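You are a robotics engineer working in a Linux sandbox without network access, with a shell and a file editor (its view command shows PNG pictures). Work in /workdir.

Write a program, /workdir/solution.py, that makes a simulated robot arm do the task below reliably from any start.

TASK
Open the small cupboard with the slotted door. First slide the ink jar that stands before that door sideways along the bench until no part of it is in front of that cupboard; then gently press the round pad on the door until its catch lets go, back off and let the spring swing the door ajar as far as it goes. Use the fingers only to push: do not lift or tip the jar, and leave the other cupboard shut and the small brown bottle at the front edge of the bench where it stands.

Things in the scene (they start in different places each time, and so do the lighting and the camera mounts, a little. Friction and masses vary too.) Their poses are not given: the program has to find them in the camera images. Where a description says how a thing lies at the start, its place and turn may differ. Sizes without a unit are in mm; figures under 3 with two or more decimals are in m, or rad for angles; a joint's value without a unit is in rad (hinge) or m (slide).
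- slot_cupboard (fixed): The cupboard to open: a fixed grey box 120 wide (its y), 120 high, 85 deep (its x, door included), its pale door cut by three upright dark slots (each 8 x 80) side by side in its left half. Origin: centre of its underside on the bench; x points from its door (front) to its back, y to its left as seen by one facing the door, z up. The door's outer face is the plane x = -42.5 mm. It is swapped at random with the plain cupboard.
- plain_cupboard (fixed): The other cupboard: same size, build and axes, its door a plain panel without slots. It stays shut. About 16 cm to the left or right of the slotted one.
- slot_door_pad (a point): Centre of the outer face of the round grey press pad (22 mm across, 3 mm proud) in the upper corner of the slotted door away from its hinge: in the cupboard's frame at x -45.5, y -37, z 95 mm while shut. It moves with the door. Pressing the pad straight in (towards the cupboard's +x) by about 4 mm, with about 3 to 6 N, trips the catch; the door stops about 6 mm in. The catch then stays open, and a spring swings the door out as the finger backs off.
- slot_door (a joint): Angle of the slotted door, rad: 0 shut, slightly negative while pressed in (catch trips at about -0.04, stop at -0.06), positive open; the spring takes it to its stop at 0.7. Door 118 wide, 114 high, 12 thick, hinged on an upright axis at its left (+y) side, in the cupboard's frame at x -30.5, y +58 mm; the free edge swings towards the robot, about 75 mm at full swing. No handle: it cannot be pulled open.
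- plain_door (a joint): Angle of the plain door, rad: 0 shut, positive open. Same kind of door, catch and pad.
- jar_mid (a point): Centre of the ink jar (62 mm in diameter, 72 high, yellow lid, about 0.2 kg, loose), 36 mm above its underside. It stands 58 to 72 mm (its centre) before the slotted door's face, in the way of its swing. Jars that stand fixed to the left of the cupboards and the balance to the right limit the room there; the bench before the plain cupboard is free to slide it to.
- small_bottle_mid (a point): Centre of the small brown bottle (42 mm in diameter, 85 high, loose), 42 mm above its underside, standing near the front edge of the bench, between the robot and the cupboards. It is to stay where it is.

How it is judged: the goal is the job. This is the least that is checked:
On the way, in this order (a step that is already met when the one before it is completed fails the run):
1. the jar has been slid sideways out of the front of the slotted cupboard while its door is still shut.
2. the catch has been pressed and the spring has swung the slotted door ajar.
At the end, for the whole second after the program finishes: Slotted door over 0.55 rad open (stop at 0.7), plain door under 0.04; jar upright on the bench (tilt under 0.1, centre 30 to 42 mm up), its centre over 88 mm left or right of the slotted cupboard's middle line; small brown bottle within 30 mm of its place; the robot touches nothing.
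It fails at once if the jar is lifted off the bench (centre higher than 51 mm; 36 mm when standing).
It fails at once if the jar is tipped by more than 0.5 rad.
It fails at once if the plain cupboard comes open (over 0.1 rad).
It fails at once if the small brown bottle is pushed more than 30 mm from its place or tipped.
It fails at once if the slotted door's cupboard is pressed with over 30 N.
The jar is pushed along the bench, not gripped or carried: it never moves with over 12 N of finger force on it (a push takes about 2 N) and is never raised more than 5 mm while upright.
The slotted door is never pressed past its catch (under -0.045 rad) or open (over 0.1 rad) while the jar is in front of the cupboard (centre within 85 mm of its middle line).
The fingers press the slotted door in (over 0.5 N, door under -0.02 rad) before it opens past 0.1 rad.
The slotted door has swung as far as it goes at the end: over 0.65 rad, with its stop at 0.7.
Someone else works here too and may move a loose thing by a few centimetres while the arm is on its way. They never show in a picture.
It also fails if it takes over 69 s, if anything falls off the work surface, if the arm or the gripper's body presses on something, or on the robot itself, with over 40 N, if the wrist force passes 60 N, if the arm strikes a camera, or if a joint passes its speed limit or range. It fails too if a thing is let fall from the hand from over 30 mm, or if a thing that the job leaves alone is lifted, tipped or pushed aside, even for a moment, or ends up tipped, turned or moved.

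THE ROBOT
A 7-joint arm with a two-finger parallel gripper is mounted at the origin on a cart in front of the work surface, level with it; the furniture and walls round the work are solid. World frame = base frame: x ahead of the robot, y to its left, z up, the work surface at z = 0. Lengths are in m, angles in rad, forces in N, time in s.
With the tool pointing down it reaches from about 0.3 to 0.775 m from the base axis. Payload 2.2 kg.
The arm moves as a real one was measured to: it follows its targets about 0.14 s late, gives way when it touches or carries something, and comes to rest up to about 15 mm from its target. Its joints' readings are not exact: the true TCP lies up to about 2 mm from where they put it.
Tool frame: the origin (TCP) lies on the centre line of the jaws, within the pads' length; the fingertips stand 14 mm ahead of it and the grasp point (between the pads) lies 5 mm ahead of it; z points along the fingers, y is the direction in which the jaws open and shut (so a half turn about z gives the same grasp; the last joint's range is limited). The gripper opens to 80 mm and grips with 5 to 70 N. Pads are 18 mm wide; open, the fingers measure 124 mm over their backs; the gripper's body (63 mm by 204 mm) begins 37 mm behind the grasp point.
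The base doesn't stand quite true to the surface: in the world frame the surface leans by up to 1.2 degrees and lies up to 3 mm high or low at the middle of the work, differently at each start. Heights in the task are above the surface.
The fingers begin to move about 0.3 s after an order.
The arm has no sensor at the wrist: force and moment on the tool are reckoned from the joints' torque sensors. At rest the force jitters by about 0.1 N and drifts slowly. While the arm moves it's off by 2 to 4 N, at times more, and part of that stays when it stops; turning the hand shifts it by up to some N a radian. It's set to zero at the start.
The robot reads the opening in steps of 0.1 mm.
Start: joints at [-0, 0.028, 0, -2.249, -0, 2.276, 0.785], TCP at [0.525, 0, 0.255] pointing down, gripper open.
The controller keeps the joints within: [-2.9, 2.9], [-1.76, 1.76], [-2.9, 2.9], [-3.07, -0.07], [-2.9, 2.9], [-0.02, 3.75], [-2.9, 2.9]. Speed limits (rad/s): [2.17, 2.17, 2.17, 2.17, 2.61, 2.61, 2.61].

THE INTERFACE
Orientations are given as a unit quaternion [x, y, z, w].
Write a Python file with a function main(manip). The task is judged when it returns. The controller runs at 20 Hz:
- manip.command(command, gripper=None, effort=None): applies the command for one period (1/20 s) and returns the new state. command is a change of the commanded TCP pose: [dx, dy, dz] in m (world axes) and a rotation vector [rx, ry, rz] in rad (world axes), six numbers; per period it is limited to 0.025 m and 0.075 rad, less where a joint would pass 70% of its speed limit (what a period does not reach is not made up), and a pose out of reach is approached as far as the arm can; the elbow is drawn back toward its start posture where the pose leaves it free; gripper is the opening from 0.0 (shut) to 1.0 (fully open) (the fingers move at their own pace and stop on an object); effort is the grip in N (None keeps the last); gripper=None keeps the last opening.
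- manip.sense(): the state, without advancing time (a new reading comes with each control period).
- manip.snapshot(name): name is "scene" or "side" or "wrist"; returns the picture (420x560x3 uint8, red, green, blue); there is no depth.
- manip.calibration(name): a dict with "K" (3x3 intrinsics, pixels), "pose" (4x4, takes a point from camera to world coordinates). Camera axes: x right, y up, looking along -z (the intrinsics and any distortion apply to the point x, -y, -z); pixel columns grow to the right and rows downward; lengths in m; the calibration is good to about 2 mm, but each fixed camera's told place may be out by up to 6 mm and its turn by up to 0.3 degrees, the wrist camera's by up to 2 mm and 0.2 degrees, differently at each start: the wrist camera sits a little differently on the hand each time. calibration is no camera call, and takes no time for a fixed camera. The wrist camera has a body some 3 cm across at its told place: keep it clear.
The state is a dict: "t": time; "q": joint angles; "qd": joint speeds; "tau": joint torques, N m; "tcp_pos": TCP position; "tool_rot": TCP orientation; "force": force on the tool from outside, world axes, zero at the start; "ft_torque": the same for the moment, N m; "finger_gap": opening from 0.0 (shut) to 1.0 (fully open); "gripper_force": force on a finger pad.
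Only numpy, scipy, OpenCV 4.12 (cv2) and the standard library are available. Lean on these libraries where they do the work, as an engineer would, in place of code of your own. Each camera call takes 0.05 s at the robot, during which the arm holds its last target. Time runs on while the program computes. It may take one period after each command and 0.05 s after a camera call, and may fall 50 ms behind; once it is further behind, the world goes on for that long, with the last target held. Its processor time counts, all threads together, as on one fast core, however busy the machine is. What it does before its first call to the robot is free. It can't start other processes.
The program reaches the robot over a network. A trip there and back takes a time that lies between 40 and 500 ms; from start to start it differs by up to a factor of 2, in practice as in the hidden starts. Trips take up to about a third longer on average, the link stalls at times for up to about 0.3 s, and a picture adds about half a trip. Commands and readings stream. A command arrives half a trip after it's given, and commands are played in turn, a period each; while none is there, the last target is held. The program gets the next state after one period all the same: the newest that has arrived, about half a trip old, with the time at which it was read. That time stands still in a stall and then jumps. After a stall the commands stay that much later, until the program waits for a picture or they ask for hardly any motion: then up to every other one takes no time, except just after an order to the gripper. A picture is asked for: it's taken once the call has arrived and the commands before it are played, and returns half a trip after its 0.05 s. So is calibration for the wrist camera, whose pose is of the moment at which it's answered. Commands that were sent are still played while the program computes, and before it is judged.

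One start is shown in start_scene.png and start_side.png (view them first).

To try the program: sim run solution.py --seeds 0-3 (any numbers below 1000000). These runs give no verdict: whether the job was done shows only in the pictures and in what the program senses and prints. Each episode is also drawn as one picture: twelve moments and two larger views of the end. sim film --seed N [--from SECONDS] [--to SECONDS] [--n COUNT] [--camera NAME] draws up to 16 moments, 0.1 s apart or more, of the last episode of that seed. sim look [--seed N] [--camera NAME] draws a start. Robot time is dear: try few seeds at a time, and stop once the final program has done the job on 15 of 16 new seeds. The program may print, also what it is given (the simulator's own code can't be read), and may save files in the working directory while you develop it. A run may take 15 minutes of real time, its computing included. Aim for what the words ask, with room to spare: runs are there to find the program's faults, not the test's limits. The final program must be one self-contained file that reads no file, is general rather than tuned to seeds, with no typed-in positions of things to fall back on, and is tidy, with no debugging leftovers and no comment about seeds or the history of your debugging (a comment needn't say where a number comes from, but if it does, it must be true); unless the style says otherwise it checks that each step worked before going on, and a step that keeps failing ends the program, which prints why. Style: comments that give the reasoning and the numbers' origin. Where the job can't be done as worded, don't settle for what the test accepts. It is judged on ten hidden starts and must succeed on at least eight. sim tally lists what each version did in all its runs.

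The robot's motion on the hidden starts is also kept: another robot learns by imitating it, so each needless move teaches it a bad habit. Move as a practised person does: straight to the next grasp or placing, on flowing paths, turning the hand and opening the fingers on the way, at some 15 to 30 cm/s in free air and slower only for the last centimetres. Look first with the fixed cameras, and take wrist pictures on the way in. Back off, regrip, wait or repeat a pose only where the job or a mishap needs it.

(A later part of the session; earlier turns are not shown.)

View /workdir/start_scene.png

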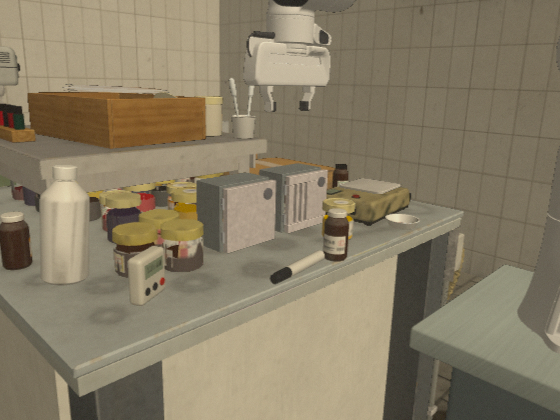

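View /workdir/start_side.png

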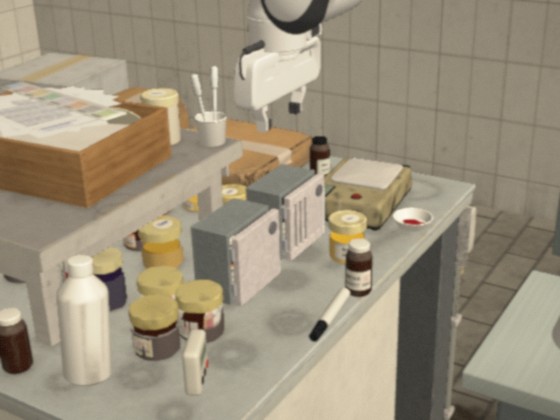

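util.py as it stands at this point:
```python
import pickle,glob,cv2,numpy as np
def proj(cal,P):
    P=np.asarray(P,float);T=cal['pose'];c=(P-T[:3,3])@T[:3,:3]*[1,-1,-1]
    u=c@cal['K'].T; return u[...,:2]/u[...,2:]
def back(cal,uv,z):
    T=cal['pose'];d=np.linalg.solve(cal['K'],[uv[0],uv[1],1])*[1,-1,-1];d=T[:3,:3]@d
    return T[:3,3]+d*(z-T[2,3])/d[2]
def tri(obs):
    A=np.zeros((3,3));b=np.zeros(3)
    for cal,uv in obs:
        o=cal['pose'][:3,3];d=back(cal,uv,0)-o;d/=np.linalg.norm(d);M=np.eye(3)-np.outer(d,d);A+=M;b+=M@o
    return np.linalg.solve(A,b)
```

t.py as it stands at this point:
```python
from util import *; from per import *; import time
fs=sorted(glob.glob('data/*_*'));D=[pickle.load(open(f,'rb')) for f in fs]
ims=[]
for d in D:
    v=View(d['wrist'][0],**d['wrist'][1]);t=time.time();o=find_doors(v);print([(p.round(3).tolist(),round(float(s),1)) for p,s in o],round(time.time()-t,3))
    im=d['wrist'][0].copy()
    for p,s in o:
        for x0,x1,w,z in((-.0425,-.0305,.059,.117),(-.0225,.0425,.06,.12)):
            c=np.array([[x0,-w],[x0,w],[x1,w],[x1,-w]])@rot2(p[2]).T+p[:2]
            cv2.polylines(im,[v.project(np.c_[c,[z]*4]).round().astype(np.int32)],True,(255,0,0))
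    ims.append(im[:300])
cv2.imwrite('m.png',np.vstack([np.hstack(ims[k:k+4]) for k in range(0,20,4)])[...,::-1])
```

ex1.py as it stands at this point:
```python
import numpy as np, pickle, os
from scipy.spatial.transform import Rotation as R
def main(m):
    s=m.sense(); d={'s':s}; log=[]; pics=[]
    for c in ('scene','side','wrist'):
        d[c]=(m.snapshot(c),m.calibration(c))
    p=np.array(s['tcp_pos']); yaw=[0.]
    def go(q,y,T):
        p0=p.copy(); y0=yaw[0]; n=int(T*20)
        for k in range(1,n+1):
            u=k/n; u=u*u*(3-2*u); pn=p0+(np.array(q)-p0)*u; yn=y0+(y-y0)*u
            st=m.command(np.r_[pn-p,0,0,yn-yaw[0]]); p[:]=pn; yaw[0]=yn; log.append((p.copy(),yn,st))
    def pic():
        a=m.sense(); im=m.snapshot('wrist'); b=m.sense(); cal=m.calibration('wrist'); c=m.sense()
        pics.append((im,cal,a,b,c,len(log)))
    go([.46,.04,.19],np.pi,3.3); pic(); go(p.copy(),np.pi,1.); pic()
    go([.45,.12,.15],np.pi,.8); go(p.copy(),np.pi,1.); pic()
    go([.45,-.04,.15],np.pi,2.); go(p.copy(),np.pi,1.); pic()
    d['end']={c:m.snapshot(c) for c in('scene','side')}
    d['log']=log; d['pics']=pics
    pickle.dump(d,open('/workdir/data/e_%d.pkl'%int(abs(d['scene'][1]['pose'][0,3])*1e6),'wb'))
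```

```bash
cd /workdir; cat > solution.py <<'E'
"""Slide the ink jar aside, then press the slotted cupboard's door open.

The open hand comes down round the jar and pushes it with the flat pad of the
trailing finger; the other finger never closes on it. A flat pad pushes a round
jar straight, and it pushes low, whereas the sloping back of a finger would meet
the lid first and tip it. The hand works half turned, with the wrist camera on
the robot's side: on the other side the camera would strike the cupboards.

Lengths are in m and angles in rad. Sizes are the task's unless said otherwise.
"""
from collections import deque

import cv2
import numpy as np
from scipy.ndimage import uniform_filter1d
from scipy.optimize import least_squares
from scipy.spatial.transform import Rotation

MM = 1e-3
PERIOD = 0.05

# Cupboard, in its own frame.
HALF_WIDTH, HEIGHT, BACK = 60 * MM, 120 * MM, 42.5 * MM
DOOR_FACE, DOOR_REAR, DOOR_HALF = -42.5 * MM, -30.5 * MM, 59 * MM
DOOR_LOW, DOOR_TOP = 3 * MM, 117 * MM     # 114 high, centred on the box
BODY_FRONT = -22.5 * MM                   # measured in wrist pictures
HINGE = np.array([-30.5, 58, 0]) * MM
PAD, PAD_RADIUS = np.array([-45.5, -37, 95]) * MM, 11 * MM

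JAR_RADIUS, JAR_HEIGHT = 31 * MM, 72 * MM
BOTTLE_RADIUS, BOTTLE_HEIGHT = 21 * MM, 85 * MM
CAP_RADIUS = 16.5 * MM                    # measured in wrist pictures

# Hand, from the TCP.
TIP_AHEAD, FINGER_HALF, JAW_HALF = 14 * MM, 9 * MM, 40 * MM
BODY_BEHIND, BODY_HALF = 32 * MM, np.array([31.5, 102]) * MM

# TCP heights above the bench. A push of 2 N on 0.2 kg means a friction near 1,
# so the jar has to be pushed about as low as its radius: the hand goes down
# until its body is 8 mm over the lid, which puts the fingertips 34 mm up.
PUSH_HEIGHT = JAR_HEIGHT + 8 * MM - BODY_BEHIND
LOOK_HEIGHT = JAR_HEIGHT + TIP_AHEAD + 22 * MM    # fingertips just over the lid
TRAVEL_HEIGHT = HEIGHT + TIP_AHEAD + 12 * MM      # fingertips over the cupboards

JAR_CLEAR = HALF_WIDTH + JAR_RADIUS       # from here on no part is in front
JAR_GOAL = JAR_CLEAR + 24 * MM            # with room for slip and for errors
PRESS_LEAN = 0.28         # keeps the finger's shank off the door's top edge
DOOR_OPEN = 0.65

# Speeds, m/s and rad/s. The controller allows a turn of 1.5 rad/s.
FREE, NEAR, SLIDE, PRESS, TURN = 0.22, 0.07, 0.08, 0.012, 1.45
TRIES = 3


class Failure(Exception):
    """A step that cannot be done; the text says why."""


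def turn2(angle):
    c, s = np.cos(angle), np.sin(angle)
    return np.array([[c, -s], [s, c]])


def unit(angle):
    return np.stack([np.cos(angle), np.sin(angle)], -1)


def ring(radius, count):
    """Points and tangents of a level circle round the origin."""
    a = np.linspace(0, 2 * np.pi, count, endpoint=False)
    return np.c_[radius * unit(a), 0 * a], np.c_[unit(a + np.pi / 2), 0 * a]


def level_grid(centre, yaw, xs, ys, z):
    xy = np.stack(np.meshgrid(xs, ys, indexing="ij"), -1) @ turn2(yaw).T + centre
    return np.dstack([xy, np.full(xy.shape[:2], z)])


# ------------------------------------------------------------------ pictures

class View:
    """A picture with its calibration. `shift` is the error of the camera's told
    place, in its own axes."""

    def __init__(self, image, K, pose):
        self.rgb = image.astype(np.float32)
        self.grey = cv2.cvtColor(self.rgb, cv2.COLOR_RGB2GRAY)
        self.K, self.pose, self.shift = K, pose, np.zeros(3)

    def project(self, points):
        cam = (points - self.pose[:3, 3]) @ self.pose[:3, :3] - self.shift
        pix = (cam * (1, -1, -1)) @ self.K.T
        return pix[..., :2] / np.maximum(pix[..., 2:], MM)

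    @staticmethod
    def read(image, pix):
        """The image at a grid of pixels; NaN outside it."""
        return cv2.remap(image, pix.astype(np.float32), None, cv2.INTER_LINEAR,
                         borderMode=cv2.BORDER_CONSTANT, borderValue=(np.nan,) * 3)

    def sample(self, image, points):
        return self.read(image, self.project(points))

    def find_edges(self, points, tangents, reach, bright=None):
        """Looks up to `reach` pixels across a model's outline for the real edge.
        `bright`, where not zero, points from the outline to its brighter side.
        Returns the edge's pixels, its normals and which of them were found."""
        pix = self.project(points)
        along = self.project(points + MM * tangents) - pix
        along /= np.linalg.norm(along, axis=1, keepdims=True) + 1e-9
        normal = along[:, ::-1] * (-1, 1)
        offsets = np.arange(-reach - 1.5, reach + 1.6, 0.5)
        across = pix[:, None] + offsets[:, None] * normal[:, None]
        profile = sum(self.read(self.rgb, across + k * along[:, None]) for k in (-1, 0, 1)) / 3
        step, offsets = profile[:, 4:] - profile[:, :-4], offsets[2:-2]
        seen = np.isfinite(step).all((1, 2))
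        step = np.nan_to_num(step)
        size = np.sqrt((step ** 2).mean(2))
        if bright is not None:
            side = np.sign(((self.project(points + MM * bright) - pix) * normal).sum(1))
            size *= side[:, None] * step.sum(2) >= 0
        # Steps over 40 grey levels count alike, so that the nearer clear edge wins.
        peak = (size[:, 1:-1] >= size[:, :-2]) & (size[:, 1:-1] > size[:, 2:])
        merit = peak * np.minimum(size[:, 1:-1], 40) * (1 - 0.5 * abs(offsets[1:-1]) / reach)
        row, best = np.arange(len(pix)), merit.argmax(1) + 1
        a, b, c = (size[row, best + k] for k in (-1, 0, 1))
        offset = offsets[best] + 0.25 * (a - c) / np.minimum(a - 2 * b + c, -1e-6)
        return pix + offset[:, None] * normal, normal, seen & peak.any(1) & (b > 10)


def cupboard_outline(from_front):
    """Points, tangents and bright sides (3 x N x 3) of a shut cupboard's edges, as
    seen from its front or from above. The door's top is brighter than all round it."""
    f, r, w, top = DOOR_FACE, DOOR_REAR, DOOR_HALF, DOOR_TOP
    either = (0, 0, 0)
    lines = [((f, -w, top), (f, w, top), 24, (1, 0, 0)),
             ((r, -w, top), (r, w, top), 24, (-1, 0, 0)),
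             ((f, -w, top), (r, -w, top), 5, (0, 1, 0)),
             ((f, w, top), (r, w, top), 5, (0, -1, 0))]
    if from_front:
        lines.append(((f, -w, DOOR_LOW), (f, w, DOOR_LOW), 20, either))
        lines += [((f, y, DOOR_LOW), (f, y, top), 14, either) for y in (-w, w)]
    else:
        w = HALF_WIDTH
        lines.append(((BACK, -w, HEIGHT), (BACK, w, HEIGHT), 16, either))
        lines += [((BODY_FRONT, y, HEIGHT), (BACK, y, HEIGHT), 12, either) for y in (-w, w)]
    parts = []
    for a, b, count, bright in lines:
        span = np.subtract(b, a)
        points = a + np.linspace(0.1, 0.9, count)[:, None] * span
        parts.append(np.broadcast_arrays(points, span / np.linalg.norm(span), bright))
    if from_front:
        points, tangents = (v[:, ::-1] for v in ring(PAD_RADIUS, 20))
        parts.append((PAD + points, tangents, 0 * points))
    return np.concatenate(parts, axis=1)


def search_cupboards(view):
    """Rough x, y, yaw of both cupboards: the picture from above is mapped onto the
    plane of their tops, and their outline is slid over it at each yaw."""
    cell = 2 * MM
    xs, ys = np.arange(-0.19, 0.07, cell), np.arange(-0.22, 0.26, cell)   # the field of view

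    def mean_at(image, x, y, long_x=0.0, long_y=0.0):
        mean = cv2.blur(image, (round(long_y / cell) | 1, round(long_x / cell) | 1))
        return np.roll(mean, (-round(x / cell), -round(y / cell)), (0, 1))

    maps = []
    door_mid, body_mid = (DOOR_FACE + DOOR_REAR) / 2, (BODY_FRONT + BACK) / 2
    for yaw in np.arange(-0.3, 0.301, 0.025):
        grid = level_grid(view.pose[:2, 3], yaw, xs, ys, (DOOR_TOP + HEIGHT) / 2)
        grey = cv2.GaussianBlur(view.sample(view.grey, grid), (3, 3), 0)
        gx, gy = (np.tanh(np.nan_to_num(g) / 10) for g in np.gradient(grey))
        # The left cupboard's left end is often out of the picture, so the door's
        # right end weighs more.
        score = (2 * mean_at(gx, DOOR_FACE, 0, long_y=0.11)
                 - 2 * mean_at(gx, DOOR_REAR, 0, long_y=0.11)
                 + 0.5 * mean_at(gx, DOOR_FACE, 0.012 - DOOR_HALF, long_y=0.02)
                 + mean_at(gy, door_mid, MM - DOOR_HALF, long_x=0.008)
                 - 0.5 * mean_at(gy, door_mid, DOOR_HALF - MM, long_x=0.008)
                 + mean_at(abs(gx), BACK, 0, long_y=0.11)
                 + sum(mean_at(abs(gy), body_mid, y, long_x=0.06) for y in (-HALF_WIDTH, HALF_WIDTH)))
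        maps.append((score, grid, yaw))
    found = []
    for _ in range(2):
        score, grid, yaw = max(maps, key=lambda m: m[0].max())
        if score.max() < 3.8:             # cupboards scored over 5, clutter about 3
            raise Failure("cannot find both cupboards")
        x, y, _ = grid[np.unravel_index(score.argmax(), score.shape)]
        found += [x, y, yaw]
        for score, grid, _ in maps:
            score[abs(grid[..., 1] - y) < 2 * HALF_WIDTH + 0.01] = 0
    return found


class Scene:
    """What is known of the bench. `fit` holds x, y, yaw of each cupboard, the
    bench's height and two leans, and the wrist camera's shift on the hand."""

    # Expected size of the last six, about half the limits that the task gives.
    SPREAD = np.array([3 * MM, 0.012, 0.012, MM, MM, MM])

    def __init__(self, above, fixed_views):
        self.fit = np.r_[search_cupboards(above), np.zeros(6)]
        self.middle = (self.fit[0:2] + self.fit[3:5]) / 2
        self.edges = []
        self.refine(above, from_front=False, reaches=(8, 5, 3, 2))
        stripes = [sum(self.stripes(v, k) for v in fixed_views) for k in (0, 1)]
        self.slotted = int(np.argmax(stripes))
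        self.plain = 1 - self.slotted
        if max(stripes) < 1.3 * min(stripes):
            raise Failure("cannot tell which door has the slots")
        # +1 if the free bench, before the plain cupboard, is to the left.
        self.side = np.sign(self.to_local(self.slotted, self.frame(self.plain)[1][:2])[1])
        self.jar = self.find_jar(above, self.to_world(self.slotted, (DOOR_FACE - 0.065, 0, 0))[:2])
        self.bottle = self.find_bottle(above, self.middle - (0.19, 0), 0.09)
        if self.bottle is None:
            raise Failure("cannot find the brown bottle")
        self.clutter = self.find_clutter(above)

    def bench(self, xy):
        dx, dy = np.asarray(xy[:2]) - self.middle
        return self.fit[6] + self.fit[7] * dy - self.fit[8] * dx

    def frame(self, k):
        x, y, yaw = self.fit[3 * k:3 * k + 3]
        turn = Rotation.from_euler("zyx", [yaw, self.fit[8], self.fit[7]]).as_matrix()
        return turn, np.array([x, y, self.bench((x, y))])

    def yaw(self, k):
        return self.fit[3 * k + 2]

    def to_world(self, k, points):
        turn, origin = self.frame(k)
        return np.asarray(points) @ turn.T + origin

    def to_local(self, k, xy):
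        return (xy - self.fit[3 * k:3 * k + 2]) @ turn2(self.yaw(k))

    def refine(self, view, from_front=True, reaches=(6, 3, 2)):
        """Fits to the cupboards' edges in this and all earlier wrist pictures. Views
        before and after the hand's half turn show the camera's shift."""
        points, tangents, bright = cupboard_outline(from_front)

        def misfit(fit, edges):
            self.fit = fit
            out = [fit[6:] / self.SPREAD]
            for seen_in, k, model, pix, normal in edges:
                seen_in.shift = fit[9:]
                out.append(((seen_in.project(self.to_world(k, model)) - pix) * normal).sum(1))
            return np.concatenate(out)

        for reach in reaches:
            view.shift = self.fit[9:]
            new = []
            for k in (0, 1):
                turn = self.frame(k)[0]
                pix, normal, ok = view.find_edges(self.to_world(k, points), tangents @ turn.T,
                                                  reach, bright @ turn.T)
                new.append((view, k, points[ok], pix[ok], normal[ok]))
            self.fit = least_squares(misfit, self.fit, args=(self.edges + new,), loss="cauchy",
                                     f_scale=reach / 3, x_scale=MM, ftol=1e-3, max_nfev=8).x
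        view.shift = self.fit[9:]
        self.edges += new

    def stripes(self, view, k):
        """How much the door's left half is striped up and down. The patch keeps
        inside the door's edges by about a fixed camera's error."""
        y, z = np.meshgrid(np.arange(5, 46) * MM, np.arange(50, 90, 2) * MM)
        patch = view.sample(view.grey, self.to_world(k, np.dstack([0 * y + DOOR_FACE, y, z])))
        profile = np.median(patch, axis=0)
        return np.std(profile - uniform_filter1d(profile, 15))

    def find_disc(self, view, near, within, height, radius, inside, outside):
        """Centre and contrast of a round top at a known height, no further than
        `within` from `near`: high in the image `inside`, with `outside` low round it."""
        cell = 1.5 * MM
        span = np.arange(-(within + radius + 0.01), within + radius + 0.01, cell)
        grid = level_grid(near, 0, span, span, self.bench(near) + height)
        count = int((radius + 8 * MM) / cell)
        r = np.hypot(*np.mgrid[-count:count + 1, -count:count + 1]) * cell
        contrast = 0
        for sign, image, zone in ((1, inside, (r > 0.6 * radius) & (r < radius - MM)),
                                  (-1, outside, (r > radius + MM) & (r < radius + 7 * MM))):
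            flat, kernel = view.sample(image, grid), (zone / zone.sum()).astype(np.float32)
            seen = cv2.filter2D(np.isfinite(flat).astype(np.float32), -1, kernel)
            mean = cv2.filter2D(np.nan_to_num(flat), -1, kernel) / np.maximum(seen, 0.01)
            contrast = contrast + np.where(seen > 0.5, sign * mean, -np.inf)
        contrast[np.linalg.norm(grid[..., :2] - near, axis=2) > within] = -np.inf
        centre = grid[np.unravel_index(contrast.argmax(), contrast.shape)][:2]
        rim, tangents = ring(radius, 72)

        def rim_at(xy):
            return rim + np.r_[xy, self.bench(xy) + height]

        for reach in (6, 3):
            pix, normal, ok = view.find_edges(rim_at(centre), tangents, reach)
            if ok.mean() < 0.35:
                return centre, -np.inf
            centre = least_squares(lambda xy: ((view.project(rim_at(xy)) - pix) * normal).sum(1)[ok],
                                   centre, loss="cauchy", x_scale=MM, ftol=1e-3).x
        return centre, contrast.max()

    def find_jar(self, view, near):
        """The lid's top is both yellow and bright; the jar's flank and the balance are darker."""
        lit = view.rgb[..., :2].min(2)
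        yellow = np.clip(lit - view.rgb[..., 2], 0, 70) * np.clip((lit / np.percentile(lit, 75) - 0.7) / 0.25, 0, 1)
        centre, contrast = self.find_disc(view, near, 0.07, JAR_HEIGHT, JAR_RADIUS, yellow, yellow)
        if contrast < 15:
            raise Failure("cannot find the ink jar")
        return centre

    def find_bottle(self, view, near, within):
        """By its white cap; None if that is not in the picture."""
        centre, contrast = self.find_disc(view, near, within, BOTTLE_HEIGHT, CAP_RADIUS,
                                          view.rgb.min(2), view.rgb.max(2))
        return centre if contrast > 45 else None

    def find_clutter(self, view):
        """Places before the cupboards that are much brighter or darker than the bench:
        low things such as the marker pen, and the bench's edge."""
        yaw = (self.yaw(0) + self.yaw(1)) / 2
        grid = level_grid(self.middle, yaw, np.arange(-0.20, -0.11, 2 * MM),
                          np.arange(-0.13, 0.13, 2 * MM), self.bench(self.middle) + 8 * MM)
        grey = view.grey.copy()
        for centre, radius, height in ((self.jar, JAR_RADIUS, JAR_HEIGHT),
                                       (self.bottle, BOTTLE_RADIUS, BOTTLE_HEIGHT)):
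            foot = ring(radius + 4 * MM, 24)[0] + np.r_[centre, self.bench(centre)]
            hull = cv2.convexHull(view.project(np.r_[foot, foot + (0, 0, height)]).astype(np.int32))
            cv2.fillConvexPoly(grey, hull, np.nan)
        flat = view.sample(grey, grid)
        flat /= np.nanmedian(flat)
        odd = ((flat > 1.1) | (flat < 0.55)).astype(np.uint8)
        odd = cv2.morphologyEx(odd, cv2.MORPH_OPEN, np.ones((3, 3)))
        return grid[odd > cv2.erode(odd, np.ones((3, 3)))][:, :2]

    def update(self, view, jar_near):
        """Takes in a picture made over the jar: loose things may have been moved."""
        self.refine(view)
        self.jar = self.find_jar(view, jar_near)
        bottle = self.find_bottle(view, self.bottle, 0.05)
        if bottle is not None:
            self.bottle = bottle
        self.clutter = self.find_clutter(view)

    def jar_aside(self):
        return self.side * self.to_local(self.slotted, self.jar)[1]

    def door_angle(self, view):
        """The angle at which the slotted door's bright top edge shows best."""
        view.shift = self.fit[9:]
        along = np.linspace(-0.9, 0.6, 40) * DOOR_HALF
        mid = (DOOR_FACE + DOOR_REAR) / 2
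        lines = np.array([[(x, y, DOOR_TOP) for y in along]
                          for x in (DOOR_FACE - 2 * MM, DOOR_FACE + 2 * MM, mid,
                                    DOOR_REAR - 2 * MM, DOOR_REAR + 2 * MM)])
        angles, scores = np.arange(-0.06, 0.8, 0.005), []
        for angle in angles:
            swung = (lines - HINGE) @ Rotation.from_euler("z", -angle).as_matrix().T + HINGE
            grey = view.sample(view.grey, self.to_world(self.slotted, swung))
            ridge = np.nan_to_num(grey[1:4].min(0) - grey[[0, 4]].max(0))
            scores.append(np.clip(ridge, 0, 30).mean())
        scores = np.array(scores)
        if scores.max() < 4:
            return None
        return angles[scores > 0.8 * scores.max()].mean()


# ------------------------------------------------------------------ planning

def plan_slide(scene):
    """The jar's way, as rows of x, y, heading: of all gentle arcs that end JAR_GOAL
    aside, the one that best keeps the jar and the hand's body off the doors, the
    bottle and the clutter. Returns it with its least clearance."""
    sideways = scene.yaw(scene.slotted) + scene.side * np.pi / 2
    first, last = (a.ravel() for a in np.meshgrid(*[np.arange(-0.4, 0.401, 0.04)] * 2))
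    veer = np.linspace(first, last, 13, axis=1)                   # arcs x points
    mean_veer = (veer[:, 1:] + veer[:, :-1]) / 2
    stride = (JAR_GOAL - scene.jar_aside()) / np.cos(mean_veer).sum(1)
    steps = stride[:, None, None] * unit(sideways + mean_veer)
    jar = scene.jar + np.pad(steps.cumsum(1), ((0, 0), (1, 0), (0, 0)))
    ahead, abeam = unit(sideways + veer), unit(sideways + veer + np.pi / 2)
    hand = jar + (JAW_HALF - JAR_RADIUS) * ahead

    def off_box(offsets, half):
        beyond = abs(offsets) - half
        return np.linalg.norm(np.maximum(beyond, 0), axis=-1) + np.minimum(beyond.max(-1), 0)

    def off_hand(point):
        d = point - hand
        return off_box(np.stack([(d * abeam).sum(-1), (d * ahead).sum(-1)], -1), BODY_HALF)

    gaps = [np.linalg.norm(jar - scene.bottle, axis=-1) - JAR_RADIUS - BOTTLE_RADIUS,
            off_hand(scene.bottle) - CAP_RADIUS]
    corners = [hand + a * BODY_HALF[0] * abeam + b * BODY_HALF[1] * ahead for a in (-1, 1) for b in (-1, 1)]
    box = np.array([-PAD[0], HALF_WIDTH])                         # with the pad
    for k in (0, 1):
        front = scene.to_world(k, [(PAD[0], y, 0) for y in (-HALF_WIDTH, HALF_WIDTH)])[:, :2]
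        gaps.append(np.min([off_box(scene.to_local(k, c), box) for c in corners]
                           + [off_hand(p) for p in front]
                           + [off_box(scene.to_local(k, jar), box) - JAR_RADIUS], axis=0))
    if len(scene.clutter):
        gaps.append(cKDTree(scene.clutter).query(jar)[0] - JAR_RADIUS)
    gaps = np.array(gaps)
    # Gaps of more than some 20 mm hardly count; then the plain straight push wins.
    cost = (np.exp(-gaps / (5 * MM)).max(2).sum(0) + np.exp(-gaps / (5 * MM)).mean(2).sum(0)
            + 0.5 * (last - first) ** 2 + 0.2 * (last + first) ** 2)
    best = cost.argmin()
    return np.c_[jar[best], sideways + veer[best]], gaps[:, best].min()


# -------------------------------------------------------------------- motion

def hand_rotation(pose):
    """A pose is x, y, z, yaw, lean. The fingers lean away from the base in the arm's
    own plane, because a sideways lean is near a singularity of the wrist."""
    across = unit(np.arctan2(pose[1], pose[0]) - np.pi / 2)
    return (Rotation.from_rotvec(np.r_[pose[4] * across, 0])
            * Rotation.from_euler("xz", [np.pi, pose[3]]))


class Arm:
    """Streams smooth paths, and trims away the error that joint friction leaves."""

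    def __init__(self, manip):
        self.manip = manip
        self.state = manip.sense()
        self.pose = np.r_[self.state["tcp_pos"], 0, 0]
        self.sent = self.pose[:3], hand_rotation(self.pose)
        self.trim = np.zeros(6)
        self.error = np.zeros(6)
        # Asking for the wrist camera's pose takes one trip, which gives the delay.
        calibration = manip.calibration("wrist")
        before, self.state = self.state["t"], manip.sense()
        self.delay = round((0.15 + min(self.state["t"] - before, 0.5)) / PERIOD)
        self.recent = deque([self.pose] * (self.delay + 4), self.delay + 4)
        self.K, self.mount = calibration["K"], np.linalg.inv(self.tool()) @ calibration["pose"]

    def tool(self):
        pose = np.eye(4)
        pose[:3, :3] = Rotation.from_quat(self.state["tool_rot"]).as_matrix()
        pose[:3, 3] = self.state["tcp_pos"]
        return pose

    def step(self, pose, gripper=None):
        self.pose = pose
        place, turn = pose[:3] + self.trim[:3], Rotation.from_rotvec(self.trim[3:]) * hand_rotation(pose)
        change = np.r_[place - self.sent[0], (turn * self.sent[1].inv()).as_rotvec()]
        self.state = self.manip.command(change, gripper=gripper)
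        self.sent = place, turn
        self.recent.append(pose)
        # The reading is compared with the nearest point of the path of about one
        # delay ago, so that a late network does not pass for an error.
        past = np.array(self.recent)[:7]
        past = np.linspace(past[:-1], past[1:], 6).reshape(-1, 5)
        measured = Rotation.from_quat(self.state["tool_rot"])
        x_axis = measured.apply([1, 0, 0])
        yaw_off = np.sin((past[:, 3] - np.arctan2(x_axis[1], x_axis[0])) / 2)
        near = past[(((past[:, :3] - self.state["tcp_pos"]) ** 2).sum(1) + (0.1 * yaw_off) ** 2).argmin()]
        self.error = np.r_[near[:3] - self.state["tcp_pos"], (hand_rotation(near) * measured.inv()).as_rotvec()]

    def correct(self, axes=np.eye(3)):
        """Integrates the error, slowly enough for the delay and within what friction explains."""
        gain = 0.6 / self.delay
        limit = np.repeat([15 * MM, 0.04], 3)
        error = np.clip(np.r_[axes @ self.error[:3], self.error[3:]], -limit / 2, limit / 2)
        self.trim = np.clip(self.trim + gain * error, -limit, limit)

    def move(self, *legs, gripper=None, stop=None):
        """Runs through legs of (pose, speed) with rounded corners. Ends early and
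        returns False once `stop()` holds."""
        poses, times = [self.pose], [0.0]
        for pose, speed in legs:
            change = pose - poses[-1]
            times.append(times[-1] + max(np.linalg.norm(change[:3]) / speed,
                                         np.linalg.norm(change[3:]) / TURN, 1e-3))
            poses.append(pose)
        ticks = np.arange(-2, times[-1] / PERIOD + 3) * PERIOD
        path = np.stack([np.interp(ticks, times, column) for column in np.transpose(poses)], 1)
        for pose in uniform_filter1d(path, 5, axis=0, mode="nearest")[1:]:
            self.step(pose, gripper)
            self.correct()
            gripper = None
            if stop and stop():
                return False
        return True

    def settle(self, tolerance):
        """Holds the pose until the arm is there, for a second at most."""
        for _ in range(20):
            if np.linalg.norm(self.pose[:3] - self.state["tcp_pos"]) < tolerance:
                break
            self.step(self.pose)
            self.correct()

    def look(self):
        """A wrist picture, once the arm is slow enough for its pose to be known."""
        for _ in range(20):
            if abs(self.state["qd"]).max() < 0.06:
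                break
            self.step(self.pose)
            self.correct()
        image = self.manip.snapshot("wrist")
        self.state = self.manip.sense()
        self.recent.extend([self.pose] * len(self.recent))
        return View(image, self.K, self.tool() @ self.mount)

    def force_guard(self, direction, limit):
        """A test for a force against `direction`. It counts from the present reading,
        since turning the hand shifts the zero."""
        zero = self.state["force"].copy()
        return lambda: (zero - self.state["force"]) @ direction > limit


# ----------------------------------------------------------------------- job

def over_jar(scene, point, height, ahead=0.0):
    """The hand's pose at a point of the jar's way, with its jaws along that way."""
    xy = point[:2] + ahead * unit(point[2])
    return np.r_[xy, scene.bench(xy) + height, point[2] - scene.side * np.pi / 2 + np.pi, 0]


def line_up(arm, scene):
    """Brings the hand just over the jar and returns the way to slide it, planned on a
    fresh picture."""
    way, _ = plan_slide(scene)
    for _ in range(TRIES + 1):
        pose = over_jar(scene, way[0], LOOK_HEIGHT)
        legs = [(pose, FREE)]
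        if arm.pose[2] > TRAVEL_HEIGHT:
            # Most of the half turn is done while the fingers are above the cupboards.
            above = over_jar(scene, way[0], TRAVEL_HEIGHT)
            above[3] += 0.1 * (arm.pose[3] - pose[3])
            legs.insert(0, (above, FREE))
        arm.move(*legs)
        scene.update(arm.look(), scene.jar)
        way, gap = plan_slide(scene)
        print(f"jar at {scene.jar.round(4)}, {scene.jar_aside() / MM:.0f} mm aside; least gap {gap / MM:.0f} mm")
        if np.linalg.norm(scene.jar - pose[:2]) < 10 * MM:
            if gap < 0:
                raise Failure("there is no free way to slide the jar")
            return way
    raise Failure("the jar does not stay in place")


def slide_jar(arm, scene):
    for _ in range(TRIES):
        way = line_up(arm, scene)
        slack = JAW_HALF - JAR_RADIUS
        # The fingers have 9 mm on each side; a force from below means one met the lid.
        entered = arm.move((over_jar(scene, way[0], LOOK_HEIGHT - 10 * MM), NEAR),
                           (over_jar(scene, way[0], PUSH_HEIGHT), NEAR),
                           stop=arm.force_guard(np.array([0, 0, -1]), 8))
        if not entered:
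            print("a finger met the jar's lid")
            arm.move((np.r_[arm.pose[:2], scene.bench(arm.pose) + LOOK_HEIGHT, arm.pose[3:]], FREE))
            continue
        arm.move((over_jar(scene, way[0], PUSH_HEIGHT, slack + 3 * MM), NEAR / 2),
                 *[(over_jar(scene, point, PUSH_HEIGHT, slack), SLIDE) for point in way[1:]],
                 stop=arm.force_guard(np.r_[unit(way[0, 2]), 0], 9))
        # The pad comes off the jar before it rises, or its friction would lift that side.
        heading = arm.pose[3] + scene.side * np.pi / 2 - np.pi
        end = np.r_[arm.pose[:2] - slack * unit(heading), heading]
        arm.move((over_jar(scene, end, PUSH_HEIGHT + 2 * MM), NEAR),
                 (over_jar(scene, end, LOOK_HEIGHT), FREE * 0.7))
        scene.update(arm.look(), end[:2])
        print(f"jar slid to {scene.jar.round(4)}, {scene.jar_aside() / MM:.0f} mm aside")
        if scene.jar_aside() > JAR_CLEAR + 6 * MM:
            return
    raise Failure("the jar is still in front of the cupboard")


def at_pad(scene, depth, rise=0.0):
    """The pose that puts the shut fingertips' leading edge `depth` into the pad."""
    edge = scene.to_world(scene.slotted, PAD + (depth, 0, rise))
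    pose = np.r_[edge, scene.yaw(scene.slotted) + np.pi, PRESS_LEAN]
    pose[:3] -= hand_rotation(pose).apply([-FINGER_HALF, 0, TIP_AHEAD])
    return pose


def open_door(arm, scene):
    inward = scene.frame(scene.slotted)[0][:, 0]
    for attempt in range(TRIES):
        arm.move((at_pad(scene, -30 * MM, 3 * MM), FREE * 0.7), (at_pad(scene, -8 * MM), NEAR), gripper=0.0)
        for _ in range(40):
            if arm.state["finger_gap"] < 0.05:
                break
            arm.step(arm.pose)
            arm.correct()
        arm.move((at_pad(scene, (7 + 3 * attempt) * MM), PRESS), stop=arm.force_guard(inward, 10 + 3 * attempt))
        arm.settle(MM)
        arm.move((at_pad(scene, -12 * MM), NEAR), (at_pad(scene, -40 * MM, 50 * MM), FREE * 0.7))
        for _ in range(4):
            angle = scene.door_angle(arm.look())
            print("door angle", angle)
            if angle is not None and angle > DOOR_OPEN:
                return
        if angle is None or angle > 0.1:
            raise Failure("the door is not seen at its stop")
    raise Failure("the catch does not let go")


def main(manip):
    try:
        fixed = [View(manip.snapshot(name), **manip.calibration(name)) for name in ("scene", "side")]
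        arm = Arm(manip)
        scene = Scene(arm.look(), fixed)
        slide_jar(arm, scene)
        open_door(arm, scene)
        print("done: the jar is aside and the slotted door stands open")
    except Failure as failure:
        print("stopped:", failure)
E
sed -i 's/^from scipy.spatial.transform import Rotation/from scipy.spatial import cKDTree\n&/' solution.py
cat > t.py <<'E'
from util import *; from solution import *; import time
np.set_printoptions(precision=1,suppress=True,linewidth=200)
fs=sorted(glob.glob('data/[eg]_*'));D=[pickle.load(open(f,'rb')) for f in fs]
o=Scene.find_disc
def fd(self,*a):
    r=o(self,*a);print('c%.0f'%r[1],end=' ');return r
Scene.find_disc=fd
def draw(v,s,way=None):
    im=v.rgb.astype(np.uint8)
    def dots(P,c):
        for p in v.project(P): cv2.circle(im,tuple(p.round().astype(int).tolist()),1,c,-1)
    for k in (0,1): dots(s.to_world(k,cupboard_outline(v.pose[0,1]<0)[0]),(255,0,0) if k==s.slotted else (0,0,255))
    dots(ring(JAR_RADIUS,30)[0]+np.r_[s.jar,s.bench(s.jar)+JAR_HEIGHT],(255,0,0))
    dots(ring(CAP_RADIUS,20)[0]+np.r_[s.bottle,s.bench(s.bottle)+BOTTLE_HEIGHT],(255,0,0))
    if len(s.clutter): dots(np.c_[s.clutter,0*s.clutter[:,0]+.008],(255,0,255))
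    if way is not None: dots(np.c_[way[:,:2],0*way[:,0]],(0,160,0)); dots(ring(JAR_RADIUS,30)[0]+np.r_[way[-1,:2],0],(0,160,0))
    return im
if __name__=='__main__':
  ims=[];im2=[]
  for d in D:
    v,a,b=[View(d[c][0],**d[c][1]) for c in('wrist','scene','side')];t=time.process_time()
    try: s=Scene(v,[a,b])
    except Failure as e: print(e); continue
    t1=time.process_time();way,gap=plan_slide(s)
    print(s.fit[6:9]*1e3,np.array([[s.stripes(w,k) for k in (s.slotted,s.plain)] for w in (a,b)]).ravel(),'jar',s.to_local(s.slotted,s.jar)*1e3+[42.5,0],'gap %.1f'%(gap*1e3),np.degrees(way[[0,-1],2]-s.yaw(s.slotted)-s.side*np.pi/2),'%.2f %.2f'%(t1-t,time.process_time()-t1))
    ims.append(draw(v,s,way))
    if 'pics' in d:
        p=d['pics'][2 if s.side<0 else 3];w=View(p[0],**p[1]);j,b=s.jar,s.bottle;f=s.fit.copy();t=time.process_time();s.update(w,j);print('   upd',(s.jar-j)*1e3,(s.bottle-b)*1e3,(s.fit-f)*1e3,time.process_time()-t);im2.append(draw(w,s,plan_slide(s)[0]))
  ims=im2+ims;ims+=[ims[0]*0]*4
  cv2.imwrite('m.png',np.vstack([np.hstack(ims[k:k+4]) for k in range(0,12,4)])[...,::-1])
  cv2.imwrite('m2.png',np.vstack([np.hstack(ims[k:k+4]) for k in range(12,24,4)])[...,::-1])
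E
OMP_NUM_THREADS=1 python3 t.py
```

View /workdir/m.png

View /workdir/m2.png

```text
c50 c154 [-4.8 19.4  0.2] [5.1 0.8 0.8 0.5] jar [-56.9   6.5] gap 14.1 [-4.6 -4.6] 0.26 0.02
c54 c89    upd [-2.2  0.6] [-1.3  1.4] [ 0.1  0.5  0.1  0.   0.5 -0.8 -0.  -0.5 -5.8 -0.6 -0.5 -0.1] 0.1433987440000002
c57 c157 [  0.9  29.4 -22. ] [13.1  0.8  2.1  0.6] jar [-67.4 -12.6] gap 32.9 [0. 0.] 0.33 0.02
c55 c90    upd [-0.5 -0.6] [ 1.5 -1.5] [ -0.5  -1.3   3.3  -1.   -0.9   2.8  -0.9 -10.3  18.6   0.2   1.4   0.2] 0.13330996000000006
c56 c138 [ 0.2 11.3 -2.5] [13.2  0.5  1.5  0.2] jar [-71.4 -23.7] gap 22.1 [6.9 4.6] 0.29 0.02
c57 c101    upd [-0.8  1. ] [1.8 0.2] [-1.1 -0.1  1.6 -1.4  0.2  3.7 -0.8 -6.5 15.6 -0.6  0.7  0.2] 0.13642585400000007
c55 c138 [-1.5 -1.   1.2] [2.4 0.6 1.5 0.4] jar [-59.1  -0.3] gap 22.2 [2.3 2.3] 0.28 0.02
c55 c83    upd [-2.2  0.6] [1.  0.3] [-0.9 -0.1 -0.1 -0.9 -0.1  1.3 -0.3 -1.9 14.1 -0.   0.6  0.2] 0.12765736000000016
c49 c120 [-3.6  6.   4.8] [3.8 0.6 2.4 0.4] jar [-71.8  11.6] gap 37.3 [-0. -0.] 0.27 0.02
c52 c124 [  0.3  -0.2 -61.8] [1.7 0.4 0.8 0.2] jar [-76.   -2.9] gap 25.2 [-4.6 -0. ] 0.27 0.01
c56 c103 [ -0.8 -33.   -7.1] [32.8  0.6 12.2  0.4] jar [-62.9  -3.8] gap 25.8 [-2.3 -2.3] 0.20 0.01
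c59 c151 [  0.5  -4.  -15.4] [5.1 0.7 2.1 0.5] jar [-60.5 -24.8] gap 11.7 [-4.6 -2.3] 0.18 0.01
c56 c128 [-1.5  7.2  8.2] [8.5 1.  1.1 0.6] jar [-56.9 -11.2] gap 22.4 [-0. -0.] 0.19 0.01
c60 c115 [ -1.8  -2.3 -14.2] [7.4 1.  1.3 0.4] jar [-64.6  12.6] gap 14.2 [-4.6 -0. ] 0.19 0.01
c53 c150 [-3.8 18.6 -2.5] [26.9  0.5  3.7  0.4] jar [-57.8  12. ] gap 19.2 [ 2.3 -0. ] 0.18 0.01
c53 c118 [ 1.3 -4.2 -2.6] [6.8 0.8 0.8 0.3] jar [-60.7 -15.7] gap 24.4 [2.3 2.3] 0.24 0.01
c63 c114 [ -0.4  13.1 -16.5] [23.8  0.5  4.3  0.5] jar [-64.2   0.2] gap 29.7 [-0. -0.] 0.21 0.01
c52 c104 [  2.    2.  -15.3] [13.9  1.1  1.9  0.5] jar [-70.5  -9.2] gap 30.9 [2.3 2.3] 0.26 0.02
c61 c138 [ -1.6  14.  -16.5] [15.1  0.8  0.8  0.4] jar [-59.6  20.5] gap 25.1 [-0. -0.] 0.25 0.02
c62 c142 [ -3.   15.7 -13. ] [39.7  0.7 16.   0.4] jar [-64.1   1.8] gap 17.7 [4.6 2.3] 0.29 0.02
c59 c111 [ 0.4 26.1 -2.7] [22.7  0.3  5.   0.2] jar [-57.9  12.2] gap 23.4 [-0. -0.] 0.30 0.02
c56 c127 [ -1.4  15.4 -41.3] [2.3 0.6 0.6 0.4] jar [-74.6  -6.2] gap 40.1 [-0. -0.] 0.28 0.02
c55 c98 [-2.4 17.9 -8.8] [21.9  0.6  1.1  0.3] jar [-59.9  13.9] gap 23.5 [-2.3 -2.3] 0.28 0.02
c60 c136 [  0.1   3.6 -43.5] [13.3  0.7  2.6  0.9] jar [-71.6 -11.9] gap 37.1 [-0. -0.] 0.29 0.02
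```

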